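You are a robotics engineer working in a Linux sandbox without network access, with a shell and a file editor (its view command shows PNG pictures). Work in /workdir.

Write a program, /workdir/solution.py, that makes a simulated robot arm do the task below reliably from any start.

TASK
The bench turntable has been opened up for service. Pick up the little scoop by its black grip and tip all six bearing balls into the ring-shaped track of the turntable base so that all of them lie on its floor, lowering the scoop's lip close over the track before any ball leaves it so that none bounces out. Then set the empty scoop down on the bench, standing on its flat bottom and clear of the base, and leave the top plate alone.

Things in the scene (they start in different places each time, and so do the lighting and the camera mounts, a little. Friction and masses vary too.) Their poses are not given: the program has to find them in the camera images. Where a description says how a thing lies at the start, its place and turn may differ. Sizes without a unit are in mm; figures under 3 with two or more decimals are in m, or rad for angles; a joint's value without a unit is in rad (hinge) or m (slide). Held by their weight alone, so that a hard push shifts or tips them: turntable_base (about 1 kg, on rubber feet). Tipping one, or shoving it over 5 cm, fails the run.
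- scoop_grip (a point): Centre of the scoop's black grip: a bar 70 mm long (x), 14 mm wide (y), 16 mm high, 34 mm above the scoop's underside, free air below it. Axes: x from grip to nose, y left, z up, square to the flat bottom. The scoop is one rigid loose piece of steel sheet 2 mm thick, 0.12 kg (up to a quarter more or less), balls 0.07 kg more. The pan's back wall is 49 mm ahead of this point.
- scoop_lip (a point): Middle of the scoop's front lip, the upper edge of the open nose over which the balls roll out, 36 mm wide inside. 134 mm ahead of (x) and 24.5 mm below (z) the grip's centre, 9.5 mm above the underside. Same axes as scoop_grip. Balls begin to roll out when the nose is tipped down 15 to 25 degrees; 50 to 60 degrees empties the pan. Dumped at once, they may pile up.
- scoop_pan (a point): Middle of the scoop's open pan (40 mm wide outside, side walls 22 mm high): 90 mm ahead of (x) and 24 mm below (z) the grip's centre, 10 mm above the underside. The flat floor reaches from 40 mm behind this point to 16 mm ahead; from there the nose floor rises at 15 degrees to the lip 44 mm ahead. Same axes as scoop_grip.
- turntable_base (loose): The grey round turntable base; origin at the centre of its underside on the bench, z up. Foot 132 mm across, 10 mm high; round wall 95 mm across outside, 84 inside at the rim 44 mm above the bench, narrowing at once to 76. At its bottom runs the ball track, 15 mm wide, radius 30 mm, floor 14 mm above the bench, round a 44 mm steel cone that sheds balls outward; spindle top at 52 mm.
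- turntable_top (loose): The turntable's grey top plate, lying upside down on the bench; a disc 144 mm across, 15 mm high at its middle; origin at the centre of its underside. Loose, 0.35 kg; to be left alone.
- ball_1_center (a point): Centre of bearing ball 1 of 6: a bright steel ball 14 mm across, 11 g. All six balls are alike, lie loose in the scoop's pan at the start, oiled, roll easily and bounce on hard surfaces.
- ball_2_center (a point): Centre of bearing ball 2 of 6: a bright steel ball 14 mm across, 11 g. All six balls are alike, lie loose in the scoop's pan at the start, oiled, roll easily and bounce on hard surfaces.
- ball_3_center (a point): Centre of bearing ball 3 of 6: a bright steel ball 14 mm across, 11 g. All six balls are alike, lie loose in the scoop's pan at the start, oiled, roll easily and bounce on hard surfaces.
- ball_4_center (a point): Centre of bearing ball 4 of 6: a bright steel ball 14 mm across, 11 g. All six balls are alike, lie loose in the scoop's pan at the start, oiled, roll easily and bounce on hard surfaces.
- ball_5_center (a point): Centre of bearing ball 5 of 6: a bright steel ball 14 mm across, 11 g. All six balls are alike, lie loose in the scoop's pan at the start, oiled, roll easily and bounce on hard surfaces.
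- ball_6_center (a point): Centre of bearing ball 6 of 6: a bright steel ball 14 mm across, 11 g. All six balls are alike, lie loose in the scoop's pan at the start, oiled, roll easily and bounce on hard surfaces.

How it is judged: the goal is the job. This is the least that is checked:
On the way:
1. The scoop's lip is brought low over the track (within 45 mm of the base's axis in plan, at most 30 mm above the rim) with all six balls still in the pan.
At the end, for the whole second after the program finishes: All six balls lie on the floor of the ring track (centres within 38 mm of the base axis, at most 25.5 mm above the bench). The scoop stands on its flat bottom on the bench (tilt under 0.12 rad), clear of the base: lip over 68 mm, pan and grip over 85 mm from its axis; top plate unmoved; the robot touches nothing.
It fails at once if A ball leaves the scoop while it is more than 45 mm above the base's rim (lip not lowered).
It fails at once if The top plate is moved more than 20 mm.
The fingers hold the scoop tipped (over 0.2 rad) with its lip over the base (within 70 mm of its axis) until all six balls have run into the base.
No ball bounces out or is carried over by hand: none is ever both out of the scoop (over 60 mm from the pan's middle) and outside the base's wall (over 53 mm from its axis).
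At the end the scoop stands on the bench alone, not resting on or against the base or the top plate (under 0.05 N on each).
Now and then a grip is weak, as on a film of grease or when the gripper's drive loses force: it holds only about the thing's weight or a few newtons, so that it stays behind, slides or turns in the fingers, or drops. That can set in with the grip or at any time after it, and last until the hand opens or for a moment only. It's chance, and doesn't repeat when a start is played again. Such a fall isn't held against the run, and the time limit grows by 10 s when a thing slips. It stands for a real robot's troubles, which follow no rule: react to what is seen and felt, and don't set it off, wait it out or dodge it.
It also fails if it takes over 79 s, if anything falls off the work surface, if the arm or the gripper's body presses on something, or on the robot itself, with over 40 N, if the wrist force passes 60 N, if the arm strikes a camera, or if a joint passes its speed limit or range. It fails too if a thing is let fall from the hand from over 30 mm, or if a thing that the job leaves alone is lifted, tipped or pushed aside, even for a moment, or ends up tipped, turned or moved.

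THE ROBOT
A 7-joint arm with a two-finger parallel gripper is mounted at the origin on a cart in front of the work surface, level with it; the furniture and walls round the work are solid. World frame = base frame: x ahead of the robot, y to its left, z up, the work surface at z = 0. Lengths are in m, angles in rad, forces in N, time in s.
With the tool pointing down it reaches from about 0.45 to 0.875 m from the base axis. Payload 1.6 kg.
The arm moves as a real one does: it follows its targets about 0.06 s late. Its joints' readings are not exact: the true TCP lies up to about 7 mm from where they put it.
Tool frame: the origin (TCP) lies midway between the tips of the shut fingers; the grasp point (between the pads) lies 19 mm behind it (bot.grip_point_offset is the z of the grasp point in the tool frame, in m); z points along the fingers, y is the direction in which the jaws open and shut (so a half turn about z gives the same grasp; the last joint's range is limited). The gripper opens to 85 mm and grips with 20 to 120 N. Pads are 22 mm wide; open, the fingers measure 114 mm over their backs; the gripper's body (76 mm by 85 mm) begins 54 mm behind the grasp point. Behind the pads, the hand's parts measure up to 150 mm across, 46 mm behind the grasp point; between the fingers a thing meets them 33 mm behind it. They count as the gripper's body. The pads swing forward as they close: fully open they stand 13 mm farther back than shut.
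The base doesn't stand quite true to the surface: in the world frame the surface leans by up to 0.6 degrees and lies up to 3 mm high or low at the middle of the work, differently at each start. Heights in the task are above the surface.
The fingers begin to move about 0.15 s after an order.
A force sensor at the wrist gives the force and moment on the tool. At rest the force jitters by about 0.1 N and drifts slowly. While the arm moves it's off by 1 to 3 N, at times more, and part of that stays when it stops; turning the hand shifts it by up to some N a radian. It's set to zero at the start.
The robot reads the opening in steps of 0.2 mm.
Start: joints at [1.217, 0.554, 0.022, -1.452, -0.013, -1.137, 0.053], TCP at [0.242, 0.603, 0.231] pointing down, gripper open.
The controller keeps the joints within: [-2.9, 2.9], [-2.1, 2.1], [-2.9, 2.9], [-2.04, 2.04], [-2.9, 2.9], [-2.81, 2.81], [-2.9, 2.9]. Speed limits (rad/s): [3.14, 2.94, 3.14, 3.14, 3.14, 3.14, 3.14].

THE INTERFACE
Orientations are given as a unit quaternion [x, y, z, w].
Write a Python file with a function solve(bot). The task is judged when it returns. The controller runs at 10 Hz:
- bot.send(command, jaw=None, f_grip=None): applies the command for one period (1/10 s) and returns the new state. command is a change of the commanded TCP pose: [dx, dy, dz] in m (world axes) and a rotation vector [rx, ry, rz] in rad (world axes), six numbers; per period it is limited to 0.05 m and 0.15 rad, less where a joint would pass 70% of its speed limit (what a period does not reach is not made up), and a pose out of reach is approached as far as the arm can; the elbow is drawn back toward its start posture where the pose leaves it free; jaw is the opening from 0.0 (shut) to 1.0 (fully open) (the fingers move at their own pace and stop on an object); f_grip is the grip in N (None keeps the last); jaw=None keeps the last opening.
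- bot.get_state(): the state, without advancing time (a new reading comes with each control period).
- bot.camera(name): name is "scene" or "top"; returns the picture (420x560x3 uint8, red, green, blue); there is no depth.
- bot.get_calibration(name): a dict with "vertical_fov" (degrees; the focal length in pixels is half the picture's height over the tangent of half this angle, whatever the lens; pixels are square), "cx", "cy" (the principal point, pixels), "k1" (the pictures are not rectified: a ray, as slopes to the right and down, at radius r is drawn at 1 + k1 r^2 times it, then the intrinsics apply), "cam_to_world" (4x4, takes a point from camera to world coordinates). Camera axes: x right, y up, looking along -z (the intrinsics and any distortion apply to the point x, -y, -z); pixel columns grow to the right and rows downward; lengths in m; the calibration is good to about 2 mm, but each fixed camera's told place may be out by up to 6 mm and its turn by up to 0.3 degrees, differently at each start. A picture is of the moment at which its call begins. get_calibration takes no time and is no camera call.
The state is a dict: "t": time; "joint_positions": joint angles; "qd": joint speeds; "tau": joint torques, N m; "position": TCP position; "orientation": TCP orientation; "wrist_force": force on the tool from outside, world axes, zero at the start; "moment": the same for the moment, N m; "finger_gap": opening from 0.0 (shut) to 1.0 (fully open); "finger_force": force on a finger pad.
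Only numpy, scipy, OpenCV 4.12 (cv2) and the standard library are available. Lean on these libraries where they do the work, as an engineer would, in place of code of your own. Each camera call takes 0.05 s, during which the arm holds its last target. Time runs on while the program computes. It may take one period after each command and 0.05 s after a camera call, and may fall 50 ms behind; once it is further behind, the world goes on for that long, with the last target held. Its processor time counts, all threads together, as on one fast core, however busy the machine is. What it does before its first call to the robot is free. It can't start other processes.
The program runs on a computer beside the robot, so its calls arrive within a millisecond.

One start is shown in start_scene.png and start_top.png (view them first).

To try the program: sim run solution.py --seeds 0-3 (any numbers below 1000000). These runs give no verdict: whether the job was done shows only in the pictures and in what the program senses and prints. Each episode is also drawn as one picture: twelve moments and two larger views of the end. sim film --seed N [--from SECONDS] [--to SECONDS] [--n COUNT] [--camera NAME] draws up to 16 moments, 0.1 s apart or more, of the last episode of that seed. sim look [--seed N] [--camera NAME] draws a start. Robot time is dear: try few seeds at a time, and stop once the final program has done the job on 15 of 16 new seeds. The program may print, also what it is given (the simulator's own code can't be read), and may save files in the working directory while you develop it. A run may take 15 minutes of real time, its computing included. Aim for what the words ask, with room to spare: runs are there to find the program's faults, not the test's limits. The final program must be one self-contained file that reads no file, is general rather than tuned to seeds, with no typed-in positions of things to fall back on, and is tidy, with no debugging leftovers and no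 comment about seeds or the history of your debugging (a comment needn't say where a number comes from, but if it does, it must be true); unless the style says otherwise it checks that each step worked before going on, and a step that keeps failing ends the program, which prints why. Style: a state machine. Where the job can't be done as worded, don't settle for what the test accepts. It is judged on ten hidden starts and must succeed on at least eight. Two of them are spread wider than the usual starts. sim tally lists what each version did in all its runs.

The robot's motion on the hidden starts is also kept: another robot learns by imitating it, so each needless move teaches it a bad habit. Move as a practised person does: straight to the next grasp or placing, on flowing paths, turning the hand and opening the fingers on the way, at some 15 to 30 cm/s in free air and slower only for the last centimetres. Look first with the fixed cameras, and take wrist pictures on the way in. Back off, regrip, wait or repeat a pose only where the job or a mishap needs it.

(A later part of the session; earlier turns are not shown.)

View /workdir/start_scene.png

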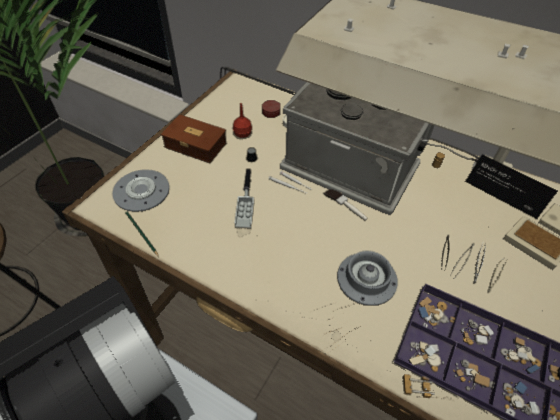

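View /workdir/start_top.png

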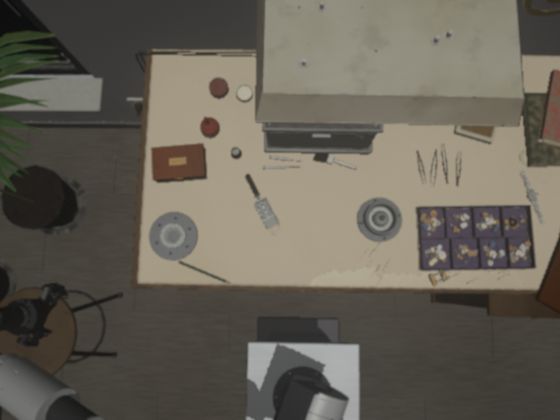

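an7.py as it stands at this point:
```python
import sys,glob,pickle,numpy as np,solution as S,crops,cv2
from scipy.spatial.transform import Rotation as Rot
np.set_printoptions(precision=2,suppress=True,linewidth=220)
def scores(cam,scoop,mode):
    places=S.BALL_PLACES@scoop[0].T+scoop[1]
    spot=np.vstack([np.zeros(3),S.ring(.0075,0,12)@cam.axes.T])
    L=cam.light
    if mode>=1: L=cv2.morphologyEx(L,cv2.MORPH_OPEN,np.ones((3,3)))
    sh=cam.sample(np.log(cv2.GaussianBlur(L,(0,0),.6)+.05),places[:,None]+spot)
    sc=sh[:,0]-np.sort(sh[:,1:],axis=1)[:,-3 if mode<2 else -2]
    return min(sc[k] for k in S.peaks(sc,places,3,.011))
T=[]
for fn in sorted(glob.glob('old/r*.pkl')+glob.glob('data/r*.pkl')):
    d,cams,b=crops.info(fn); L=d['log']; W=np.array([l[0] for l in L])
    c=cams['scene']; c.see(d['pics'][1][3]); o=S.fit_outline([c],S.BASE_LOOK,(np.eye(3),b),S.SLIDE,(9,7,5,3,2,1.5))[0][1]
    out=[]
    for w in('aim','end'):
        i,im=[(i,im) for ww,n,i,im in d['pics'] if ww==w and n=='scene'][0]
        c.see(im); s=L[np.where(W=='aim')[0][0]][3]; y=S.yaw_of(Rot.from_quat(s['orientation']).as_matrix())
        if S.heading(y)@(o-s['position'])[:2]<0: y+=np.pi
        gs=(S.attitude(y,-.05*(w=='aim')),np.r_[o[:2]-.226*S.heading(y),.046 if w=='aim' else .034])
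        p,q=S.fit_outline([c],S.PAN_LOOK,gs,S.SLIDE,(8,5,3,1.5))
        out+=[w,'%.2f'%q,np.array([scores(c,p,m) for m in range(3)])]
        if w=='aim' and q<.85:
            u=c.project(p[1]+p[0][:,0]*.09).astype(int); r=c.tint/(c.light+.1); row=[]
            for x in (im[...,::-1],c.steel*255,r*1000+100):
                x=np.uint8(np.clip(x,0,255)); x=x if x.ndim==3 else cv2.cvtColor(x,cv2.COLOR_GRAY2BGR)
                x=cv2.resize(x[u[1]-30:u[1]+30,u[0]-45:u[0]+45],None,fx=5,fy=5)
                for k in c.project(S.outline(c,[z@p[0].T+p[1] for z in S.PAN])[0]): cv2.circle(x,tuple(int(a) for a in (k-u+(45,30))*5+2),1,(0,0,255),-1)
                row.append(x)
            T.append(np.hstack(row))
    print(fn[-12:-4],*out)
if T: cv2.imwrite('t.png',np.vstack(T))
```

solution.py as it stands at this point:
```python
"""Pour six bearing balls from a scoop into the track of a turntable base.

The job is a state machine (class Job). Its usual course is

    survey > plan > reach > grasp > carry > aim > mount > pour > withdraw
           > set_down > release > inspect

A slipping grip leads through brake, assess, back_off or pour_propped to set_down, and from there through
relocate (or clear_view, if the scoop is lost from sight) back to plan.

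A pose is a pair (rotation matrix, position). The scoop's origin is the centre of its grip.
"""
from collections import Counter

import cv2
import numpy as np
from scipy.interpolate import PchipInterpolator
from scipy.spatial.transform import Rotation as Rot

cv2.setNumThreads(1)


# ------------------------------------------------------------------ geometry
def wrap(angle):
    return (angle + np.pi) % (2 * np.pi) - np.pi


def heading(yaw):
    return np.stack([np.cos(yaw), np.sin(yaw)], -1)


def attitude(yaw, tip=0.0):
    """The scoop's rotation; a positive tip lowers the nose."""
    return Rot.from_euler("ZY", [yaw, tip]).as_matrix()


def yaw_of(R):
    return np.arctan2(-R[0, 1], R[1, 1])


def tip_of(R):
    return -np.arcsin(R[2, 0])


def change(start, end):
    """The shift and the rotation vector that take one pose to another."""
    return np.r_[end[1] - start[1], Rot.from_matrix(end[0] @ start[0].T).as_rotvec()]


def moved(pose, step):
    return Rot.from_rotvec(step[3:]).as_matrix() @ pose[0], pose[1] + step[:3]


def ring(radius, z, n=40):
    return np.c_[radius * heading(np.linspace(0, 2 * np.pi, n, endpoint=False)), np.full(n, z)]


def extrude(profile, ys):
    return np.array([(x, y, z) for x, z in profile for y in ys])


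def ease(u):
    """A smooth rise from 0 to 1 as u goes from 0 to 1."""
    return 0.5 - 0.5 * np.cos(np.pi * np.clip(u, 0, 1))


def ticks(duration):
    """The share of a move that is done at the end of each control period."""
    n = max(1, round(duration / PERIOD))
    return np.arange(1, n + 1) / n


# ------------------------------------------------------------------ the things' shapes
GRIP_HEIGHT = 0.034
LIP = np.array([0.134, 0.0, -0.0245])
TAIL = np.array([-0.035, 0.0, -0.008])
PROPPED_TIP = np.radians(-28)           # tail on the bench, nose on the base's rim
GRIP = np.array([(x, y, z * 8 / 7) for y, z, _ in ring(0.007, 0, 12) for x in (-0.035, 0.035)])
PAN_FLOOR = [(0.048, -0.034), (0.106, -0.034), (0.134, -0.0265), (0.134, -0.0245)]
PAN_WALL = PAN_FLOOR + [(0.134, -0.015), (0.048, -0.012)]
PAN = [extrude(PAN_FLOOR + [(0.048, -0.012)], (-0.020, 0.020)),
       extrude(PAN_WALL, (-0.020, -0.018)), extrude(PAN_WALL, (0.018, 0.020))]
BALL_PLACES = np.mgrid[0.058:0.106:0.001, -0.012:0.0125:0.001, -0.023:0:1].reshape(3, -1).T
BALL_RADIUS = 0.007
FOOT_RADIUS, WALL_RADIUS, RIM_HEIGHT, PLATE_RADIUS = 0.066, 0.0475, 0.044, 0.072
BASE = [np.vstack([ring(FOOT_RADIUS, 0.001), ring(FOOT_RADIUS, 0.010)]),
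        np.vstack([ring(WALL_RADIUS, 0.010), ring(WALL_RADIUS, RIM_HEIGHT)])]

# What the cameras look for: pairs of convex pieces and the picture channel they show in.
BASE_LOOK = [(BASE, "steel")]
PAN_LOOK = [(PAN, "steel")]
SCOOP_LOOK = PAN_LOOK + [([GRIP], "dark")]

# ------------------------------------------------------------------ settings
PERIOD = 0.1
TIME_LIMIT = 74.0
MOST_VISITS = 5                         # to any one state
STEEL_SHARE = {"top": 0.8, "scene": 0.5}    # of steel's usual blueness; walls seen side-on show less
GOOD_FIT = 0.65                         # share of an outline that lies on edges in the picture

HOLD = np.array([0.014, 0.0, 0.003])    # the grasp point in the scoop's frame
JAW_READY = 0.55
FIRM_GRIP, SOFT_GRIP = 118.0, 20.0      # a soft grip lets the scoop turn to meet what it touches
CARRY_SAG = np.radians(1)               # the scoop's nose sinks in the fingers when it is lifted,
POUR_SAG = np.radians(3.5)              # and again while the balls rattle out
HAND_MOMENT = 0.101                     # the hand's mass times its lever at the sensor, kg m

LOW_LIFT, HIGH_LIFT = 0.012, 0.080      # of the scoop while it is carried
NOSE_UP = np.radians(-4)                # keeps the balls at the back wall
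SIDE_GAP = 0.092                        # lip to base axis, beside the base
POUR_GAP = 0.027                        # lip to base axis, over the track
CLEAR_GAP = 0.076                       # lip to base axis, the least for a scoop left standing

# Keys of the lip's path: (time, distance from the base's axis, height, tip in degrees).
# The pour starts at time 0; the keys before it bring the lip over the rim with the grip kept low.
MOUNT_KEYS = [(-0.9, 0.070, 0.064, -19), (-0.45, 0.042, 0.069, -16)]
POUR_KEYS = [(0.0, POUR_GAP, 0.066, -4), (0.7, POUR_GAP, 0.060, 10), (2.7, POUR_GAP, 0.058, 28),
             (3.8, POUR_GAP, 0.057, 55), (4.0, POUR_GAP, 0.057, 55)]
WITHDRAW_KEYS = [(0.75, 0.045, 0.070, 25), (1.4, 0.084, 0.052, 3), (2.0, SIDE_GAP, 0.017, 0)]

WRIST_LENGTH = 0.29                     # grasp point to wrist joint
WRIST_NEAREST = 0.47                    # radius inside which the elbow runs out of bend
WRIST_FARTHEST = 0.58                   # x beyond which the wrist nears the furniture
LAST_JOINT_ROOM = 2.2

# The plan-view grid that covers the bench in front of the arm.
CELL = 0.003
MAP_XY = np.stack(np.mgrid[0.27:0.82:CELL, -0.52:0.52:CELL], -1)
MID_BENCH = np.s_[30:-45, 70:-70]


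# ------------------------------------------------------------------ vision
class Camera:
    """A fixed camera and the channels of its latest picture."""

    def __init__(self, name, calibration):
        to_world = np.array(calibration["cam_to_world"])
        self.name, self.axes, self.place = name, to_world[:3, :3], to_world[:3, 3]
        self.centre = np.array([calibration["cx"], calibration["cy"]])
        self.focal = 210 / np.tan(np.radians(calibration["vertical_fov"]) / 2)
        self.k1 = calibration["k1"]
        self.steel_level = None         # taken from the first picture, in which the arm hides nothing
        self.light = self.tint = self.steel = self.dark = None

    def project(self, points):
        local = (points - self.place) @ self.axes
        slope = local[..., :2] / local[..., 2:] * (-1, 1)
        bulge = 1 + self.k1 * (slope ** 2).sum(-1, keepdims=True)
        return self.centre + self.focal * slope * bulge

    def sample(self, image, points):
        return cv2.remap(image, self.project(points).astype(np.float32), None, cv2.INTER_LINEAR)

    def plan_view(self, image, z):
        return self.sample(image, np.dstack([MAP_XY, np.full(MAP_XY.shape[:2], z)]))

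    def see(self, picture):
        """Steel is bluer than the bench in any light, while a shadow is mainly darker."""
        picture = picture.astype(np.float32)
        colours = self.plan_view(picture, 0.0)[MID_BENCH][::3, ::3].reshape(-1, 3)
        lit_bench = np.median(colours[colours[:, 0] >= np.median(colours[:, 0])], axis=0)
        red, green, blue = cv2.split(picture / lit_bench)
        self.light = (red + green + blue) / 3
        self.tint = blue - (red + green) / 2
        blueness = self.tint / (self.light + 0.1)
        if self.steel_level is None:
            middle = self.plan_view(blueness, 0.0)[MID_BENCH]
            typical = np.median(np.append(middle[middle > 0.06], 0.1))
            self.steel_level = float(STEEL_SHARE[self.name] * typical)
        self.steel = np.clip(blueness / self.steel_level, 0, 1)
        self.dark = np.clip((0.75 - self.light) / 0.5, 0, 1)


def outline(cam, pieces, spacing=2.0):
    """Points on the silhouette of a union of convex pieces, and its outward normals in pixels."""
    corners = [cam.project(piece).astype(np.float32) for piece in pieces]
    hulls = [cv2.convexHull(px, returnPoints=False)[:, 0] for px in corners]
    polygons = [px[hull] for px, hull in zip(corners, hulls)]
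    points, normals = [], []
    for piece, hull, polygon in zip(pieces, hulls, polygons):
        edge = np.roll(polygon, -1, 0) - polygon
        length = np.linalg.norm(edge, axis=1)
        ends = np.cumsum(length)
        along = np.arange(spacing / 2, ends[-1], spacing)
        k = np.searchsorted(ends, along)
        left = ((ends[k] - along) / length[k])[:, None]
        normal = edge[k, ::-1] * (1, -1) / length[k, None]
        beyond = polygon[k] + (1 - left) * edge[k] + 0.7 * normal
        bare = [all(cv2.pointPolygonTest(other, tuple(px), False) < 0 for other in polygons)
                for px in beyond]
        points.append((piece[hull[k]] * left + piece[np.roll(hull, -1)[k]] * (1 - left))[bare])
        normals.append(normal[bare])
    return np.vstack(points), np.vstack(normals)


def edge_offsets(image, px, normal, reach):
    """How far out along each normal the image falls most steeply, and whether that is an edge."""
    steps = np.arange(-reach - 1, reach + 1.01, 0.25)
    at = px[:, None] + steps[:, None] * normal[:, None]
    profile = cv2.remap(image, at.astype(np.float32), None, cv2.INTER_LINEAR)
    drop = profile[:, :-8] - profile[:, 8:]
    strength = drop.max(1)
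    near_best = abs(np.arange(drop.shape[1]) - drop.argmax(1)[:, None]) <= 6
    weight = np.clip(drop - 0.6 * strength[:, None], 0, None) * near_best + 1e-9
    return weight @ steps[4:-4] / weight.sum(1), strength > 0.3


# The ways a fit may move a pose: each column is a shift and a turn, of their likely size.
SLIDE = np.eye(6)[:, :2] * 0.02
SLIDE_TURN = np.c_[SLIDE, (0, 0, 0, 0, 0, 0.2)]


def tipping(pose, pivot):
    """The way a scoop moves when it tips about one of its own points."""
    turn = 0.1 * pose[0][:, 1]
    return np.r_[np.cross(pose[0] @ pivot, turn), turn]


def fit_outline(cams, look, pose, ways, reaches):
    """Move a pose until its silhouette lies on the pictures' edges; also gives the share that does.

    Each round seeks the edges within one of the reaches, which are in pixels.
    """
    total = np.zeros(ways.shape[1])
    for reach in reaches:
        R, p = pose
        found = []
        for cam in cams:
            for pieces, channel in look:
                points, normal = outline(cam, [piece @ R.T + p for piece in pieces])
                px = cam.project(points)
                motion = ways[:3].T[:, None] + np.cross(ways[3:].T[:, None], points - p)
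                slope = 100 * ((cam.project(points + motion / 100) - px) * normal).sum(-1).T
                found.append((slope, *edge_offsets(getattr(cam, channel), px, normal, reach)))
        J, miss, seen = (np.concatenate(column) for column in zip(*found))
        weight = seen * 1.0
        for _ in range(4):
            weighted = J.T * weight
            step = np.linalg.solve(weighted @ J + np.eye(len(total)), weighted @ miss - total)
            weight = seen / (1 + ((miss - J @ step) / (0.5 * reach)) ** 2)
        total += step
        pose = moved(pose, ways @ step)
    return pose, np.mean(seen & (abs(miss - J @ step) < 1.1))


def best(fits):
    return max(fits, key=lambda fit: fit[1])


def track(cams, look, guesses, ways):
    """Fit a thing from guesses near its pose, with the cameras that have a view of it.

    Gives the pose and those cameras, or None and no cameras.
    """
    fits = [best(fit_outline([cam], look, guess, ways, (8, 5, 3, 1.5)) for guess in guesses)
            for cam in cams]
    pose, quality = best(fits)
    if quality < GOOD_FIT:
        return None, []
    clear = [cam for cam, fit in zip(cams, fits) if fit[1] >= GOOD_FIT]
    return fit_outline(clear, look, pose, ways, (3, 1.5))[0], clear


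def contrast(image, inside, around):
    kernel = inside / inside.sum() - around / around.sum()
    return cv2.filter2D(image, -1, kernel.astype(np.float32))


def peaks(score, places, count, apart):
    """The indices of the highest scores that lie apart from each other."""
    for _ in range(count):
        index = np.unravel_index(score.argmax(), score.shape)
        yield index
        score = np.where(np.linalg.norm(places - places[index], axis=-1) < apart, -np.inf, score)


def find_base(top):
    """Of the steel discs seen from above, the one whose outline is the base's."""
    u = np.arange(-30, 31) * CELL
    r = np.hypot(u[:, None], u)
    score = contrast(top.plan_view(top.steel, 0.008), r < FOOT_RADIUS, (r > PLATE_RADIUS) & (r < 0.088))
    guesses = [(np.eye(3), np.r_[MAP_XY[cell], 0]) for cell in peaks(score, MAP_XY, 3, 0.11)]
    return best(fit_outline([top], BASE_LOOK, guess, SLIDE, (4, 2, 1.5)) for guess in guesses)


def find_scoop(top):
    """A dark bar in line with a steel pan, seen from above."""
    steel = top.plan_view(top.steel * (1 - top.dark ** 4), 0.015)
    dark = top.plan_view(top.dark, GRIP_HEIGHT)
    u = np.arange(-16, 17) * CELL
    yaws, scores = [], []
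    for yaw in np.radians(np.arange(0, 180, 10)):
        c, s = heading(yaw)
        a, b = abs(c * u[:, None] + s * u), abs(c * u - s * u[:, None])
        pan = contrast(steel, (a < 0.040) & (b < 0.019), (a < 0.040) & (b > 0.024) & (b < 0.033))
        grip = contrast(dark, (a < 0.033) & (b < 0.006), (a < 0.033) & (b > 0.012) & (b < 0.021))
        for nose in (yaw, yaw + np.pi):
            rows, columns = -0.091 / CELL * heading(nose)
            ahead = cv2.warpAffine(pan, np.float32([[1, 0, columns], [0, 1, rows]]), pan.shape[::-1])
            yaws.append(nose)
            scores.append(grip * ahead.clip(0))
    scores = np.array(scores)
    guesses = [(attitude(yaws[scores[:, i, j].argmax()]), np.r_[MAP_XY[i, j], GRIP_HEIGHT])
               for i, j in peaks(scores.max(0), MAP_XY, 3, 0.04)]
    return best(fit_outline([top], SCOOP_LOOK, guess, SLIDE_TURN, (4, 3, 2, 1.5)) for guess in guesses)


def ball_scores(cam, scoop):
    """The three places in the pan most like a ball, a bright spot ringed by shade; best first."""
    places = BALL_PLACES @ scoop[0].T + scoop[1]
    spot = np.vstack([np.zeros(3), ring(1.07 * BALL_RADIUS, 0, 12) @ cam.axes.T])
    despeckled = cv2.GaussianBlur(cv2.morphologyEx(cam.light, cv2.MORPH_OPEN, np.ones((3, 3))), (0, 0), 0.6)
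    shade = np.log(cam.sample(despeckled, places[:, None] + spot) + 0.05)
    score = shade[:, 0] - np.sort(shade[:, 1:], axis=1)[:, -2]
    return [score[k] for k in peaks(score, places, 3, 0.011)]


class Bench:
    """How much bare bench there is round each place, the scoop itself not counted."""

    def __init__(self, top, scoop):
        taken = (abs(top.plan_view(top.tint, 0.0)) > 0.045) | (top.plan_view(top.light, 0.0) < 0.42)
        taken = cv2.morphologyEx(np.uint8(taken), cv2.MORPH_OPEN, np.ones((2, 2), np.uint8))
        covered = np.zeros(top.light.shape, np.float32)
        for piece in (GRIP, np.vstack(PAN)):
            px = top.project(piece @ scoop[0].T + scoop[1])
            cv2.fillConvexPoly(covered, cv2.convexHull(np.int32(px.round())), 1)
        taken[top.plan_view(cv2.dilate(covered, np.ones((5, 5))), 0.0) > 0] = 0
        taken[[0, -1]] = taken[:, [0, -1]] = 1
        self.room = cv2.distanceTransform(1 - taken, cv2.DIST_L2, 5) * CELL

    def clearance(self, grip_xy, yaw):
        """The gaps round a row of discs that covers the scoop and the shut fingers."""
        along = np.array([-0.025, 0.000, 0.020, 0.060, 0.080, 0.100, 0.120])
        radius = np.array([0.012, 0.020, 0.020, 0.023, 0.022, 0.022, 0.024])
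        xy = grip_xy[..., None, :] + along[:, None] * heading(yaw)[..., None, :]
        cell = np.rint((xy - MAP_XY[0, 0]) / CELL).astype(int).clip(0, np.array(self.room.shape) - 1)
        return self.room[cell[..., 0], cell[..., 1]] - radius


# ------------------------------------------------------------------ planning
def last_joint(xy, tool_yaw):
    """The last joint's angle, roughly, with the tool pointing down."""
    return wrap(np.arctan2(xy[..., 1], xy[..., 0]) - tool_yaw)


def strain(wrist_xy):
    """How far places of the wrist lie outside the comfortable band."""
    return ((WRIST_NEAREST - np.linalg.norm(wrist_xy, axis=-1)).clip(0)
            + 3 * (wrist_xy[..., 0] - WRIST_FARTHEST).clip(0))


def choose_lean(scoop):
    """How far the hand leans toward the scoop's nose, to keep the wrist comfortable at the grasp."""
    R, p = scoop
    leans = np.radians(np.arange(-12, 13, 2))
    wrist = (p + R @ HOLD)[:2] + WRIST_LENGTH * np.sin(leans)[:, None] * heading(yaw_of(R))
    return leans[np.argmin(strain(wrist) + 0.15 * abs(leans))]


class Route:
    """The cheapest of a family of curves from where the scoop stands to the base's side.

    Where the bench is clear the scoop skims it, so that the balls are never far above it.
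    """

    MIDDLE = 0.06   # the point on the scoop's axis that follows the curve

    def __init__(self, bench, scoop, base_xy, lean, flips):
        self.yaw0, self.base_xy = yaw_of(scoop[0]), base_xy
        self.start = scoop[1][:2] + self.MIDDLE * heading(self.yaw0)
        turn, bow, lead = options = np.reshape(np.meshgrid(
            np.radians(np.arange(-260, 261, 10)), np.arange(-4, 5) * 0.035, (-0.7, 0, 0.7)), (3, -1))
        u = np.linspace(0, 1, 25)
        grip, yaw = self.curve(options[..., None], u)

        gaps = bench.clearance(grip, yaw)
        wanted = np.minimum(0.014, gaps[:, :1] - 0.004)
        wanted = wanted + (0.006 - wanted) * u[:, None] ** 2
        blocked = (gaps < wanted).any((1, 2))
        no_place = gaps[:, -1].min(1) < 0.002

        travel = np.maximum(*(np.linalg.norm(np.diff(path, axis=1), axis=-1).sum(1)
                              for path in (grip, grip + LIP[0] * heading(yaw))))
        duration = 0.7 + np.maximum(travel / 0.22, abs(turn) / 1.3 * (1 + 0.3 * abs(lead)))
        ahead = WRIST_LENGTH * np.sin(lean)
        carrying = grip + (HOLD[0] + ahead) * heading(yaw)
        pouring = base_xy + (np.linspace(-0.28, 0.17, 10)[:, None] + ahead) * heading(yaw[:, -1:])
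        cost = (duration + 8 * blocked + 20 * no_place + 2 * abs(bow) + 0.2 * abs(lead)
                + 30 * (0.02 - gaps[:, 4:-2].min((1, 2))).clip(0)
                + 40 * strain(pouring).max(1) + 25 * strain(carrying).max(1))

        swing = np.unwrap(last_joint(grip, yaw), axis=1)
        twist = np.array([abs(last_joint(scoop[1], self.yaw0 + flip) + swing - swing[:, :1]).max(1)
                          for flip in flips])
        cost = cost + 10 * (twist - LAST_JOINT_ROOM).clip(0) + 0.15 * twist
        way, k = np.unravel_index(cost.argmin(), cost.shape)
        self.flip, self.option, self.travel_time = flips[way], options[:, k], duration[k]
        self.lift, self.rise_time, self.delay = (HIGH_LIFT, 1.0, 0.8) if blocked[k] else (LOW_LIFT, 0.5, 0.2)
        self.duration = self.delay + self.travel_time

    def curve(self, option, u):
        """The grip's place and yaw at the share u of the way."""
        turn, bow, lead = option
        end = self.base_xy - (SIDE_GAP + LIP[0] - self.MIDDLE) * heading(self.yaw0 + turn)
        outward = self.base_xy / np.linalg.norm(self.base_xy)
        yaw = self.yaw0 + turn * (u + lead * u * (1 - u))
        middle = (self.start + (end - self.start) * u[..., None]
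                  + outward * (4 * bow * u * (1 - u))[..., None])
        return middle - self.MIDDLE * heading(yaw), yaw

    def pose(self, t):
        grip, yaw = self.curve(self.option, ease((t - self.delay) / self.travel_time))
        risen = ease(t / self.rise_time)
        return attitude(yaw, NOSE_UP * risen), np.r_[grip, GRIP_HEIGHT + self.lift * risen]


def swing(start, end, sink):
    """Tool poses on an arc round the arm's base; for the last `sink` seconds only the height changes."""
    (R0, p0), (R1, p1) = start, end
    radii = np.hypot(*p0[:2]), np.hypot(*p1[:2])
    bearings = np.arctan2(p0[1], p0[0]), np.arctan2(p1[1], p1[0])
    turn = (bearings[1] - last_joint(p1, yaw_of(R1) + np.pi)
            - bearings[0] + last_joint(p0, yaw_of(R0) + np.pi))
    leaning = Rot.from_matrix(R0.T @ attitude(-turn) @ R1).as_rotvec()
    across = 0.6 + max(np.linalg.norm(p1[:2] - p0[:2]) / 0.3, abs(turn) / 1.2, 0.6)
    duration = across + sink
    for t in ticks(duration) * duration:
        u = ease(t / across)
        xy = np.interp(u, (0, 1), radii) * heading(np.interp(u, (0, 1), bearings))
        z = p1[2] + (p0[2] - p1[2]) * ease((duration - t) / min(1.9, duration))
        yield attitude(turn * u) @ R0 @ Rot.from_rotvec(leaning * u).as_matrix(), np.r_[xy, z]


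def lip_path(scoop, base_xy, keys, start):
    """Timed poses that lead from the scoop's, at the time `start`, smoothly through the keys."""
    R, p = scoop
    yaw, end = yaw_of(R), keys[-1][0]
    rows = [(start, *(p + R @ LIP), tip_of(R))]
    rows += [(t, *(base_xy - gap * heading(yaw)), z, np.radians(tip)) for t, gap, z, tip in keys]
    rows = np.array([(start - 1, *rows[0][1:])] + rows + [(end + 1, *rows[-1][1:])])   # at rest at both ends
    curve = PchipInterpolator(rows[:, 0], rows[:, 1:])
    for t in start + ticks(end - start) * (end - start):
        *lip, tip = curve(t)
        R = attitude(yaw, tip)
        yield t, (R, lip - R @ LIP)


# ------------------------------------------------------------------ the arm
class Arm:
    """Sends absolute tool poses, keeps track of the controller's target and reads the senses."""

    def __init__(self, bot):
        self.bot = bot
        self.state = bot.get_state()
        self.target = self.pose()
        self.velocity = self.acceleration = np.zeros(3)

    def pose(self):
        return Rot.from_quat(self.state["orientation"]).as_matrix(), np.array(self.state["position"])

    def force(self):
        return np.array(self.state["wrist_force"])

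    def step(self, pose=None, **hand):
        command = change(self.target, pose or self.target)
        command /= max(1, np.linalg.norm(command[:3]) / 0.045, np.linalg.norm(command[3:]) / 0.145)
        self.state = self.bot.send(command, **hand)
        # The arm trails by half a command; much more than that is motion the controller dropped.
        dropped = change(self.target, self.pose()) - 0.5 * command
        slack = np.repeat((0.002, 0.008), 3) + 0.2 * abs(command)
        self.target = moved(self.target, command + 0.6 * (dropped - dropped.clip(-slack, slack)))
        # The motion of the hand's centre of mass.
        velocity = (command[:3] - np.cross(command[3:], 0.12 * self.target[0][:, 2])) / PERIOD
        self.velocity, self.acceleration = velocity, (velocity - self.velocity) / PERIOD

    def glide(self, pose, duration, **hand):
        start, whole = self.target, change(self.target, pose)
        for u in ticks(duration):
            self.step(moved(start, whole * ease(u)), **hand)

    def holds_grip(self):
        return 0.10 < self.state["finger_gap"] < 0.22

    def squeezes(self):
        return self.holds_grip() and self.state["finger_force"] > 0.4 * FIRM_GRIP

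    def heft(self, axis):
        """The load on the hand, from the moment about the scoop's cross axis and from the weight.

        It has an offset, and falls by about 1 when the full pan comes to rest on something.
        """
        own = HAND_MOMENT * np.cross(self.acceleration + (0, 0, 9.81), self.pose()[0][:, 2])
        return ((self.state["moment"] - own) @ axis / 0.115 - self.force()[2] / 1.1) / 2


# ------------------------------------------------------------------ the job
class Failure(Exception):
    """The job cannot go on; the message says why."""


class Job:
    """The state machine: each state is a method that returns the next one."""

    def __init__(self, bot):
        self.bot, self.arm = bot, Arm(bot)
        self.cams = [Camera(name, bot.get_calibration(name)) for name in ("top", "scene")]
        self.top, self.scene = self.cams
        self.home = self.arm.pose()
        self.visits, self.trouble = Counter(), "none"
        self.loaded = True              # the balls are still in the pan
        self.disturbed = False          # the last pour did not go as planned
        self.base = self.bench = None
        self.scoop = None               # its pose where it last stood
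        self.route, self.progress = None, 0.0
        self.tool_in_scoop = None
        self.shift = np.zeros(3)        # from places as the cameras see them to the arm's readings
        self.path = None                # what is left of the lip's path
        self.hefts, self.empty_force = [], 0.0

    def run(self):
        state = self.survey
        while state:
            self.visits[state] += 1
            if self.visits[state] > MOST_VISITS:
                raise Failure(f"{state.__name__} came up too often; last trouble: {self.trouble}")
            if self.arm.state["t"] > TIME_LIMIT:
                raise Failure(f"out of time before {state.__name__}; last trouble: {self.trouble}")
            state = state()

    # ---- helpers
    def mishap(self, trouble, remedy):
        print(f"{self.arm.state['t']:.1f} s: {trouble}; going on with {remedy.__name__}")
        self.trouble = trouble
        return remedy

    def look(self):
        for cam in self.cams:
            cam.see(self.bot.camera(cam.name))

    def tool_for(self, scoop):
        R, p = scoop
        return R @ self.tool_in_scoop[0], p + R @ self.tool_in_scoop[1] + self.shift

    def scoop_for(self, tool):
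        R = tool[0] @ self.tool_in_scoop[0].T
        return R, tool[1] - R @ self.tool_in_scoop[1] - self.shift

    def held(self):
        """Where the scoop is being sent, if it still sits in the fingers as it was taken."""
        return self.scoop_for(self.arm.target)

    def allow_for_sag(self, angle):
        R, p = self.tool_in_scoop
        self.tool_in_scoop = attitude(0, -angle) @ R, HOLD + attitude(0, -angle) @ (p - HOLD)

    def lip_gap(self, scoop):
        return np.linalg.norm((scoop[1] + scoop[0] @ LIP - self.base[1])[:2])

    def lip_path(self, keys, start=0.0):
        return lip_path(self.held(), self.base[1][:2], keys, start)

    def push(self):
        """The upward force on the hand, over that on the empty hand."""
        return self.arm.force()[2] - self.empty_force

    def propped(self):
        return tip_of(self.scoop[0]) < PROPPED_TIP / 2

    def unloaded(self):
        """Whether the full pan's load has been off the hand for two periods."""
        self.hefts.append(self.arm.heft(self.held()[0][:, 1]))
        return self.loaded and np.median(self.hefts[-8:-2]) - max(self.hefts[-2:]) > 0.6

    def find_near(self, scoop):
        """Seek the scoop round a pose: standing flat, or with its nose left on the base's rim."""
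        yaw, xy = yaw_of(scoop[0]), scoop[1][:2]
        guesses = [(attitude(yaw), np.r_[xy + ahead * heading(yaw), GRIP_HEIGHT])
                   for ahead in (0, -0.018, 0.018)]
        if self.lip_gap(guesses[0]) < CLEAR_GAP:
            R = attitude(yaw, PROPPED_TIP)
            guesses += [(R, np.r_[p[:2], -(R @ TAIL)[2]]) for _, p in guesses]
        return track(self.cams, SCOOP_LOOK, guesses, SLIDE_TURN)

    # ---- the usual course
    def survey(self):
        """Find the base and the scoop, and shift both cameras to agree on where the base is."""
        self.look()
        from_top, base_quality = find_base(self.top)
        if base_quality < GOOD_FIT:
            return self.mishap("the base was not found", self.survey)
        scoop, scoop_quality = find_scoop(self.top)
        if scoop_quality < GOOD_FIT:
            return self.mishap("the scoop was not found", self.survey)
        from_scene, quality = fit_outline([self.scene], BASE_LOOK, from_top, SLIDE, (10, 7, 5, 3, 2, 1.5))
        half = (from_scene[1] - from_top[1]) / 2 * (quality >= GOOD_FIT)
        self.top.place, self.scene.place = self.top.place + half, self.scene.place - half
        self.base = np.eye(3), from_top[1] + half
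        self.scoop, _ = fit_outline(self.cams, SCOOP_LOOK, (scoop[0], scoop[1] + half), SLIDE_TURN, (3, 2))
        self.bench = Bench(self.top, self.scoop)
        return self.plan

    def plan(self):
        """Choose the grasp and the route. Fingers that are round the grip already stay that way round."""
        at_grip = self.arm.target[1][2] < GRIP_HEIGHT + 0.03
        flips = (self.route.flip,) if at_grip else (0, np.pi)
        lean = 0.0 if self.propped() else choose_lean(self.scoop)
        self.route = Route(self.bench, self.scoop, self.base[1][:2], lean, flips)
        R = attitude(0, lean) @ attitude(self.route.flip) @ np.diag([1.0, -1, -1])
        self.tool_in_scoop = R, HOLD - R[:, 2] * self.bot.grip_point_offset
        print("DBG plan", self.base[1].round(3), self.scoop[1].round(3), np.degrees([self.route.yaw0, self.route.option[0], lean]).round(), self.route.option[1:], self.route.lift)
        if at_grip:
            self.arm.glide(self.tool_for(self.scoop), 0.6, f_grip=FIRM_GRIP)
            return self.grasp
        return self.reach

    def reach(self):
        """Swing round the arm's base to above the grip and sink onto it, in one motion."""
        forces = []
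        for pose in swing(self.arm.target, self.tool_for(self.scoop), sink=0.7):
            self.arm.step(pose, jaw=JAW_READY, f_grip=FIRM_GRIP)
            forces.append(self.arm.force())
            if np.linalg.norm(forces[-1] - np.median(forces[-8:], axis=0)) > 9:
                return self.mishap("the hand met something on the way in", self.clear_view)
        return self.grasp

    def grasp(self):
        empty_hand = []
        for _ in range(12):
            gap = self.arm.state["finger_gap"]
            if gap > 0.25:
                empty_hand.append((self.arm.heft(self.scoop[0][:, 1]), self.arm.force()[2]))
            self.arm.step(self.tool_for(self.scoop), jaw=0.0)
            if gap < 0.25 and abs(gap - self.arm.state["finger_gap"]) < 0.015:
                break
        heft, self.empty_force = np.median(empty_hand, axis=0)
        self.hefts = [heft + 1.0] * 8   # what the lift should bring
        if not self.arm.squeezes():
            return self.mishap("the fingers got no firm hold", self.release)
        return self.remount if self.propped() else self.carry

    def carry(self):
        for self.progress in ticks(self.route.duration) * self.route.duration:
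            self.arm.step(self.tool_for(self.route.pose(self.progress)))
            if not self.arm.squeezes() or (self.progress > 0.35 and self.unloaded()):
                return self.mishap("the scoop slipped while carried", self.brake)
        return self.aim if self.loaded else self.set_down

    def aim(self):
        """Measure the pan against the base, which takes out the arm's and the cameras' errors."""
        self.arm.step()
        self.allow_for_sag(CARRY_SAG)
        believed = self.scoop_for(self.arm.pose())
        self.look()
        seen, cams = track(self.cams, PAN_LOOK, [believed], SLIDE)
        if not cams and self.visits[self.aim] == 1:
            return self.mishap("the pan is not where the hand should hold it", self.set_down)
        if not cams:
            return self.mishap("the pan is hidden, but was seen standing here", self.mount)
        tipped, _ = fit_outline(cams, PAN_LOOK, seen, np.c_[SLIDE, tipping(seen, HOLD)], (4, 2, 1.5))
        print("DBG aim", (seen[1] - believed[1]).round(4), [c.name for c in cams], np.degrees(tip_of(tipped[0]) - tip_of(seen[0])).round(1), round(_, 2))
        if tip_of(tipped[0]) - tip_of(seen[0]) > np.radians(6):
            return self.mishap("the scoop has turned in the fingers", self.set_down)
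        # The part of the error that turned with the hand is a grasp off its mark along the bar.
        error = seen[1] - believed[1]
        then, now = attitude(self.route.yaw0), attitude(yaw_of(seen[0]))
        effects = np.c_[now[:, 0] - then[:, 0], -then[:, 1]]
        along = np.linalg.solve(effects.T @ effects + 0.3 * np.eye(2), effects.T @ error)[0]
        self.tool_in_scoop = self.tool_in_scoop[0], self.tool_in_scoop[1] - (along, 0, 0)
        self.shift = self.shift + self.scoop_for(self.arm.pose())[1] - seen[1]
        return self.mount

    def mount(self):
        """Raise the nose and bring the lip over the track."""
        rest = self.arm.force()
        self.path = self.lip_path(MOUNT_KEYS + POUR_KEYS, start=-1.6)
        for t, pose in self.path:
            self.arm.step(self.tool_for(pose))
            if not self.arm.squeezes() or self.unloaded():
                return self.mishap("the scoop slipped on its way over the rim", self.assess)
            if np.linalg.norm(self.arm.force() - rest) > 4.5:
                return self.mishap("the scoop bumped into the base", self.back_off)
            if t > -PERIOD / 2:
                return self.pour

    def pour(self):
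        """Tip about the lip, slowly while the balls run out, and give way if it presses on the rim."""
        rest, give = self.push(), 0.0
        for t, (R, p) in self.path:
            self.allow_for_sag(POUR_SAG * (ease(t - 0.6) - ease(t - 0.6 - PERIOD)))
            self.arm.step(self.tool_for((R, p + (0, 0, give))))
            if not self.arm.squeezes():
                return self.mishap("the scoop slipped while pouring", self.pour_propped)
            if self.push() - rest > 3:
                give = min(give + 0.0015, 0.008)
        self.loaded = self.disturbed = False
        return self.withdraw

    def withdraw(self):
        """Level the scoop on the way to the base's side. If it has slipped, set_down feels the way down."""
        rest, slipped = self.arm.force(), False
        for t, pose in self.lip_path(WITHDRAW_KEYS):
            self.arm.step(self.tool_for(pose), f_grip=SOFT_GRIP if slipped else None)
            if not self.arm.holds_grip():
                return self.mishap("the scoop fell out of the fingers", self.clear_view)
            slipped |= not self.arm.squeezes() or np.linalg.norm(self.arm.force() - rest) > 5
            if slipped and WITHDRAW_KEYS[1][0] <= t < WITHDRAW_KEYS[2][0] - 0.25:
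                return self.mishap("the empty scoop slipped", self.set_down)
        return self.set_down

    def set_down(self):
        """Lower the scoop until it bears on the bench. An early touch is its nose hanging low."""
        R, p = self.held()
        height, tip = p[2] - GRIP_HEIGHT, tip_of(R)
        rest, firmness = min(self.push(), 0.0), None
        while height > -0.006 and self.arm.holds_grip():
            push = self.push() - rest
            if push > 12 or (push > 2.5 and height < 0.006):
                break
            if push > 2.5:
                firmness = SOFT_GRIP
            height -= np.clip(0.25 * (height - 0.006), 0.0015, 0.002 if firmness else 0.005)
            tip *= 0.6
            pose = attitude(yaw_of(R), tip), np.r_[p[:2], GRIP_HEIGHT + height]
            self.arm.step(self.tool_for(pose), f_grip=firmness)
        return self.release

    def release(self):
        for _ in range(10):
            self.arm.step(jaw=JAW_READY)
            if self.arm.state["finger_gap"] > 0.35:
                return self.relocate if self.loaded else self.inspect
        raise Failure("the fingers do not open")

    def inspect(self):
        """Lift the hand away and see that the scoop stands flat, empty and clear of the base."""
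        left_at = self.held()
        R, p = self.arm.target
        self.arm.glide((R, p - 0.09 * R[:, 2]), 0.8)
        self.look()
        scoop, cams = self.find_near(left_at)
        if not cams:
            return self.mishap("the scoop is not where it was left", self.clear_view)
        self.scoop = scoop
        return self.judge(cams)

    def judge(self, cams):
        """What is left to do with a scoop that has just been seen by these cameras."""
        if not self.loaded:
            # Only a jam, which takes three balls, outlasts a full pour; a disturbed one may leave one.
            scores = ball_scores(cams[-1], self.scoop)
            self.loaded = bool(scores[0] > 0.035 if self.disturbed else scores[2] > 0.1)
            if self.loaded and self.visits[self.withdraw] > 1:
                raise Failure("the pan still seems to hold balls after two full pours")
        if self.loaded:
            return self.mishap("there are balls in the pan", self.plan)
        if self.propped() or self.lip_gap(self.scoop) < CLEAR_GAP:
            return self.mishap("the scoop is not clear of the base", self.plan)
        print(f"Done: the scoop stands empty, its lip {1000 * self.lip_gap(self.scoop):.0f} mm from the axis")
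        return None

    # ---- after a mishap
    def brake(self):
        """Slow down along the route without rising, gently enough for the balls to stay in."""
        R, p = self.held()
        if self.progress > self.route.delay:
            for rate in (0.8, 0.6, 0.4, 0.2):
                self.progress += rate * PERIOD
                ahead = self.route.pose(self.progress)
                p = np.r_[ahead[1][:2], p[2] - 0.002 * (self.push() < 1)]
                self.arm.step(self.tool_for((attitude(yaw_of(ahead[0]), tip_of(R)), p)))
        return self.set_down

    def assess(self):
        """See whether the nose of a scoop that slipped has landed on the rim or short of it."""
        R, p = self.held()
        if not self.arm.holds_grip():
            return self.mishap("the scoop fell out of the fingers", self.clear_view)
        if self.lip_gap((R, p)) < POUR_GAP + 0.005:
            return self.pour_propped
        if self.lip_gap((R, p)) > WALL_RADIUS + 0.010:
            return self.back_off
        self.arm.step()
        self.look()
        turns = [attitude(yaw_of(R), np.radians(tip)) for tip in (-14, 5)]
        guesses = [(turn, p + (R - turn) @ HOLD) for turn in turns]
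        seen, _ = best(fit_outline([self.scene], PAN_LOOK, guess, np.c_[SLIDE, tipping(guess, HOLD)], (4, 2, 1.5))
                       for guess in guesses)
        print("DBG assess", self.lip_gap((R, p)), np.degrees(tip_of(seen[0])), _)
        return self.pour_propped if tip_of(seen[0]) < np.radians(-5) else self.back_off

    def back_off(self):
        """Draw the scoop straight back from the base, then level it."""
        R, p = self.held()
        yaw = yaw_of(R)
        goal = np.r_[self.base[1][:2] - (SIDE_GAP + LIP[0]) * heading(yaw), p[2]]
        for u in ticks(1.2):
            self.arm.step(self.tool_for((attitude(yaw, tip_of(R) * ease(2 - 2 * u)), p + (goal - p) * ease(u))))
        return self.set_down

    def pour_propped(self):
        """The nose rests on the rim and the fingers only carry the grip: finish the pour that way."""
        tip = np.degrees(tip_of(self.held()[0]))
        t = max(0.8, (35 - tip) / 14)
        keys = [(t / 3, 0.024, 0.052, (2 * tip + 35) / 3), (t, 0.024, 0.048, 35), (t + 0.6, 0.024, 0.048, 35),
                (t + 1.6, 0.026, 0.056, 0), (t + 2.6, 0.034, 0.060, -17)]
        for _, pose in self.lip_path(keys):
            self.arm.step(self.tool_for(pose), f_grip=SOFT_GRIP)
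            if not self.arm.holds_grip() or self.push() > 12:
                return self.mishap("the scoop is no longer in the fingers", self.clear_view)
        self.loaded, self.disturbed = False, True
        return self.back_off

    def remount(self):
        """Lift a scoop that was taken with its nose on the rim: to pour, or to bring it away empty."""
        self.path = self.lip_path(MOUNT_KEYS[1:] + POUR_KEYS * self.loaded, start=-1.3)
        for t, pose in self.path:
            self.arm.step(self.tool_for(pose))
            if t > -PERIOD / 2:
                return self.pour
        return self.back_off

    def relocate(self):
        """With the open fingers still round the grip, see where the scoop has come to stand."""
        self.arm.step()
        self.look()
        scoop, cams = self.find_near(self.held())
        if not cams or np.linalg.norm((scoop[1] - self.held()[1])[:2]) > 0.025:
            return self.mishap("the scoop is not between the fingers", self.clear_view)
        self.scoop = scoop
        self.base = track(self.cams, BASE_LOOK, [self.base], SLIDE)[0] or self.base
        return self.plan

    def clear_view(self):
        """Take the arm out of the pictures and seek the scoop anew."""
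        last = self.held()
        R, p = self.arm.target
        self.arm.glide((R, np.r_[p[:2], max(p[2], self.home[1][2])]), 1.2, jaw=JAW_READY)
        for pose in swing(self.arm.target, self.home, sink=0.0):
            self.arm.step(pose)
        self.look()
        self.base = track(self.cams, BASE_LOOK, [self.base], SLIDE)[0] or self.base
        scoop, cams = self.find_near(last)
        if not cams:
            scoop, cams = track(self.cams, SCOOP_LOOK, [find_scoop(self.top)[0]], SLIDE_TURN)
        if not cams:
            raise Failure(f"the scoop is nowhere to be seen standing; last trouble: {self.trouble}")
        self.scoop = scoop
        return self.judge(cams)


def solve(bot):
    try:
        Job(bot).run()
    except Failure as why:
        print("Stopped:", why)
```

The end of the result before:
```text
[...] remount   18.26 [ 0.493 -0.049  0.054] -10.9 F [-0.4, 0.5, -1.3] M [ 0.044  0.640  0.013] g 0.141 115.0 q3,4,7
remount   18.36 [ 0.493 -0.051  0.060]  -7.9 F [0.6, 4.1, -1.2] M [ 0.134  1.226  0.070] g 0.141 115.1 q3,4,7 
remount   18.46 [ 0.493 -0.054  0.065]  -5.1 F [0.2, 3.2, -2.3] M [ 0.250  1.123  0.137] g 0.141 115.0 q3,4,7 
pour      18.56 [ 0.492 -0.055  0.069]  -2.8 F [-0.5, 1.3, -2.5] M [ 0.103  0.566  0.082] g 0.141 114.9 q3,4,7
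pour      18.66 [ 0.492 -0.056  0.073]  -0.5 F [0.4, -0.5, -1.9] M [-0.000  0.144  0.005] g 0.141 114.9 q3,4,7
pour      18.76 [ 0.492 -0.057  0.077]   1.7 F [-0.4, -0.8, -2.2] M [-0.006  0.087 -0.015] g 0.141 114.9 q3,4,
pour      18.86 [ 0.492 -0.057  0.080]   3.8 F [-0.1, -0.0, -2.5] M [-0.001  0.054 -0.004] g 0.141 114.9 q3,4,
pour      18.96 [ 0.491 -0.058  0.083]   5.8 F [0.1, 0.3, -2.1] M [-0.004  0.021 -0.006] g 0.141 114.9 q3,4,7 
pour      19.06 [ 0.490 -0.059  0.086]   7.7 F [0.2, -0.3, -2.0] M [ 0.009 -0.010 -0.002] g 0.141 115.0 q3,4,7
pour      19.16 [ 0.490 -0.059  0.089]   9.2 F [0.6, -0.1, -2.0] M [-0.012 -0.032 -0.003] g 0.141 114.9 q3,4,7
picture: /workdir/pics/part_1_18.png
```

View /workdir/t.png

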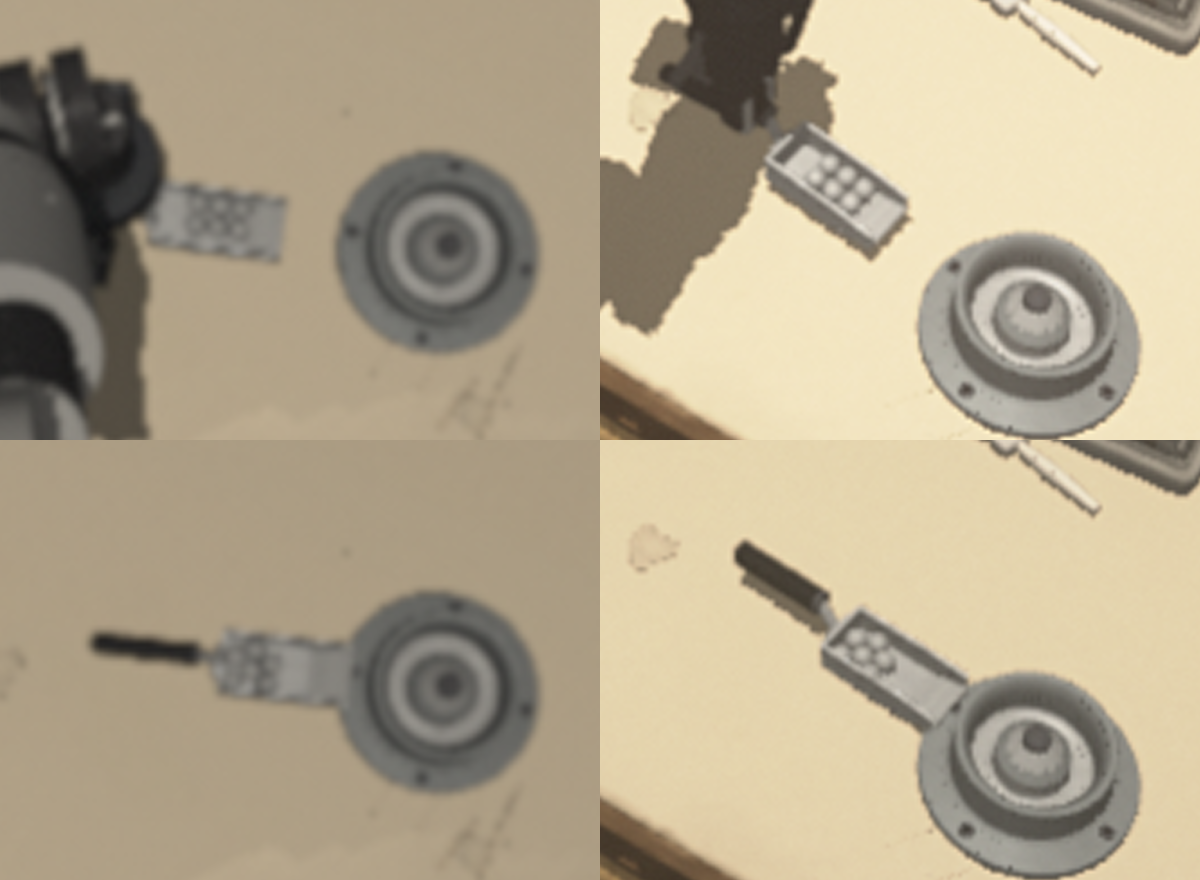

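```bash
cd /workdir; python3 - <<'E'
s=open('solution.py').read()
def between(a,b,new):
    global s
    i=s.index(a); j=s.index(b,i); s=s[:i]+new+s[j:]
def rep(a,b):
    global s
    assert a in s,a
    s=s.replace(a,b)
rep('''TAIL = np.array([-0.035, 0.0, -0.008])
PROPPED_TIP = np.radians(-28)           # tail on the bench, nose on the base's rim
''','''HEELS = np.array([(-0.035, 0.0, -0.008), (0.048, 0.0, -0.034)])     # it rests on one when its nose is up
''')
between("    fits = [best(fit_outline([cam], look, guess","\n\ndef contrast",'''    reaches = (8, 5, 3, 1.5)
    fits = [[fit_outline([cam], look, guess, ways, reaches) for guess in guesses] for cam in cams]
    clear = [cam for cam, row in zip(cams, fits) if best(row)[1] >= GOOD_FIT]
    if not clear:
        return None, []
    starts = [best(column)[0] for column in zip(*fits)]
    return best(fit_outline(clear, look, start, ways, (3, 1.5)) for start in starts)[0], clear
''')
between("    def find_near","    # ---- the usual",'''    def find_near(self, scoop):
        """Seek the scoop round a pose: standing flat, or with its nose up on the base's foot or rim."""
        yaw, xy = yaw_of(scoop[0]), scoop[1][:2]
        at_base = np.linalg.norm(xy - self.base[1][:2]) - LIP[0] < CLEAR_GAP
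        turns = [attitude(yaw, tip) for tip in np.radians((0, -6, -12, -20, -28) if at_base else (0,))]
        guesses = [(R, np.r_[xy + ahead * heading(yaw), -(HEELS @ R[2]).min()])
                   for R in turns for ahead in (0, -0.02, 0.02)]
        return track(self.cams, SCOOP_LOOK, guesses, SLIDE_TURN)

''')
rep('''        return tip_of(self.scoop[0]) < PROPPED_TIP / 2
''','''        """Whether the scoop stands with its nose on the base's rim."""
        return tip_of(self.scoop[0]) < np.radians(-15) and self.lip_gap(self.scoop) < WALL_RADIUS
''')
rep("if self.propped() or self.lip_gap(self.scoop) < CLEAR_GAP:","if self.lip_gap(self.scoop) < CLEAR_GAP:")
rep('''        self.yaw0, self.base_xy = yaw_of(scoop[0]), base_xy
''','''        self.yaw0, self.tip0, self.z0 = yaw_of(scoop[0]), tip_of(scoop[0]), scoop[1][2]
        self.base_xy = base_xy
''')
rep('''        return attitude(yaw, NOSE_UP * risen), np.r_[grip, GRIP_HEIGHT + self.lift * risen]
''','''        tip = self.tip0 + (NOSE_UP - self.tip0) * risen
        return attitude(yaw, tip), np.r_[grip, self.z0 + (GRIP_HEIGHT + self.lift - self.z0) * risen]
''')
rep('''        believed = self.scoop_for(self.arm.pose())
        self.look()
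        seen, cams = track(self.cams, PAN_LOOK, [believed], SLIDE)
''','''        self.look()
        seen, cams = track(self.cams, PAN_LOOK, [self.scoop_for(self.arm.pose())], SLIDE)
''')
between('''        print("DBG aim"''','''        then, now''','''        turned = tip_of(tipped[0]) - tip_of(seen[0])
        print("DBG aim", (seen[1] - self.held()[1]).round(4), [c.name for c in cams], np.degrees(turned).round(1), round(_, 2))
        if turned > np.radians(6.5):
            return self.mishap("the scoop has turned in the fingers", self.set_down)
        if turned > np.radians(3):      # less than this is within the error of the fit
            self.allow_for_sag(turned)
            seen = tipped
        # The part of the error that turned with the hand is a grasp off its mark along the bar.
        error = (seen[1] - self.scoop_for(self.arm.pose())[1]) * (1, 1, 0)
''')
rep('''class Bench:
''','''def stray_ball(cam, bench):
    """Whether a round steel spot of a ball's size lies where the bench was bare."""
    steel = np.uint8(cam.plan_view(cam.steel, BALL_RADIUS) > 0.8)
    _, _, boxes, centres = cv2.connectedComponentsWithStats(steel)
    for (_, _, width, height, area), (column, row) in zip(boxes[1:], centres[1:]):
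        ball_sized = 0.012 < min(width, height) * CELL and max(width, height) * CELL < 0.026
        if ball_sized and area > 0.6 * width * height and bench.room[round(row), round(column)] > 0.012:
            return True
    return False


class Bench:
''')
rep('''        if not self.loaded:
            # Only''','''        if stray_ball(self.scene, self.bench):
            raise Failure(f"a ball lies on the bench; last trouble: {self.trouble}")
        if not self.loaded:
            # Only''')
rep('''            self.arm.step(self.tool_for(pose))
            if t > -PERIOD / 2:
                return self.pour
        return self.back_off
''','''            self.arm.step(self.tool_for(pose))
            if not self.arm.squeezes():
                return self.mishap("the scoop slipped again at the rim", self.assess)
            if t > -0.8 and np.linalg.norm(self.arm.force() - rest) > 3.5:
                return self.mishap("the scoop bumped into the base", self.back_off)
            if t < -0.8:
                rest = self.arm.force()
            if t > -PERIOD / 2:
                return self.pour
        return self.back_off
''')
rep('''        self.path = self.lip_path(MOUNT_KEYS[1:]''','''        rest = self.arm.force()
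        self.path = self.lip_path(MOUNT_KEYS[1:]''')
open('solution.py','w').write(s)
E
cat > an8.py <<'E'
import glob,pickle,numpy as np,solution as S,time
from scipy.spatial.transform import Rotation as Rot
class B:
    grip_point_offset=-.0187
    def __init__(s,d): s.d=d; s.im={n:im for w,n,i,im in d['pics'][:2]}
    def get_state(s): return s.d['log'][0][3]
    def camera(s,n): return s.im[n]
    def get_calibration(s,n): return s.d['cal'][n]
for fn in sorted(glob.glob('old/r*.pkl')+glob.glob('data/r*.pkl')):
    d=pickle.load(open(fn,'rb')); b=B(d); j=S.Job(b); j.survey(); L=d['log']
    for w0 in('clear_view','end'):
        im={n:im for w,n,i,im in d['pics'] if w==w0}
        if not im: continue
        b.im=im; j.look()
        s=[l[3] for l in L if l[0]==('release' if w0=='end' else 'pour_propped')][-1]; y=S.yaw_of(Rot.from_quat(s['orientation']).as_matrix())
        if S.heading(y)@(j.base[1]-s['position'])[:2]<0: y+=np.pi
        t=time.process_time()
        sc,c=j.find_near((S.attitude(y),np.r_[s['position'][:2]-.014*S.heading(y),.034]))
        print(fn[-12:-4],w0,'%.2f'%(time.process_time()-t),[x.name for x in c],c and ('tip %.0f gap %.0f'%(np.degrees(S.tip_of(sc[0])),j.lip_gap(sc)*1e3),np.round(S.ball_scores(c[-1],sc),2)),'stray',S.stray_ball(j.scene,j.bench))
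E
OMP_NUM_THREADS=1 python3 an8.py
```

```text
21839449 end 0.19 ['top', 'scene'] ('tip -0 gap 93', array([0.01, 0.  , 0.  ], dtype=float32)) stray False
21840449 end 0.17 ['scene'] ('tip -0 gap 92', array([0.06, 0.03, 0.01], dtype=float32)) stray False
21841400 end 0.20 ['top', 'scene'] ('tip -0 gap 94', array([0., 0., 0.], dtype=float32)) stray False
21845247 clear_view 0.64 ['top', 'scene'] ('tip -6 gap 58', array([0.16, 0.13, 0.13], dtype=float32)) stray False
21845247 end 0.11 ['top', 'scene'] ('tip -0 gap 100', array([0.02, 0.  , 0.  ], dtype=float32)) stray False
21846522 end 0.09 ['scene'] ('tip -0 gap 83', array([0.01, 0.01, 0.01], dtype=float32)) stray False
21653362 end 0.10 ['scene'] ('tip -0 gap 92', array([0.01, 0.01, 0.  ], dtype=float32)) stray False
21653641 end 0.12 ['top', 'scene'] ('tip -0 gap 92', array([0., 0., 0.], dtype=float32)) stray False
21653928 end 0.11 ['scene'] ('tip -0 gap 91', array([0.02, 0.02, 0.01], dtype=float32)) stray False
21680640 end 0.14 ['top', 'scene'] ('tip -0 gap 93', array([0., 0., 0.], dtype=float32)) stray False
21681199 end 0.09 ['scene'] ('tip -0 gap 95', array([0.09, 0.08, 0.01], dtype=float32)) stray False
21681358 end 0.13 ['top', 'scene'] ('tip -0 gap 93', array([ 0.,  0., -0.], dtype=float32)) stray False
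21681412 end 0.10 ['scene'] ('tip -0 gap 94', array([ 0.05,  0.04, -0.  ], dtype=float32)) stray True
21686603 end 0.11 ['top', 'scene'] ('tip -0 gap 92', array([0.01, 0.01, 0.01], dtype=float32)) stray False
21687854 end 0.10 ['scene'] ('tip -0 gap 93', array([0.06, 0.01, 0.  ], dtype=float32)) stray False
21765784 end 0.11 ['top', 'scene'] ('tip -0 gap 94', array([0.01, 0.  , 0.  ], dtype=float32)) stray False
21766152 end 0.10 ['scene'] ('tip -0 gap 94', array([0.01, 0.01, 0.  ], dtype=float32)) stray False
21767221 end 0.13 ['top', 'scene'] ('tip -0 gap 94', array([0., 0., 0.], dtype=float32)) stray False
21771641 end 0.11 ['top', 'scene'] ('tip -0 gap 95', array([0., 0., 0.], dtype=float32)) stray False
21771730 end 0.20 ['top', 'scene'] ('tip -0 gap 94', array([0.01, 0.  , 0.  ], dtype=float32)) stray False
21780917 end 0.16 ['scene'] ('tip -0 gap 91', array([0.12, 0.06, 0.06], dtype=float32)) stray False
21806732 end 0.12 ['scene'] ('tip -0 gap 110', array([0.16, 0.13, 0.1 ], dtype=float32)) stray False
21809632 end 0.20 ['top', 'scene'] ('tip -0 gap 91', array([0.01, 0.  , 0.  ], dtype=float32)) stray False
21810545 end 0.09 ['scene'] ('tip -0 gap 90', array([ 0.03,  0.01, -0.01], dtype=float32)) stray False
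```

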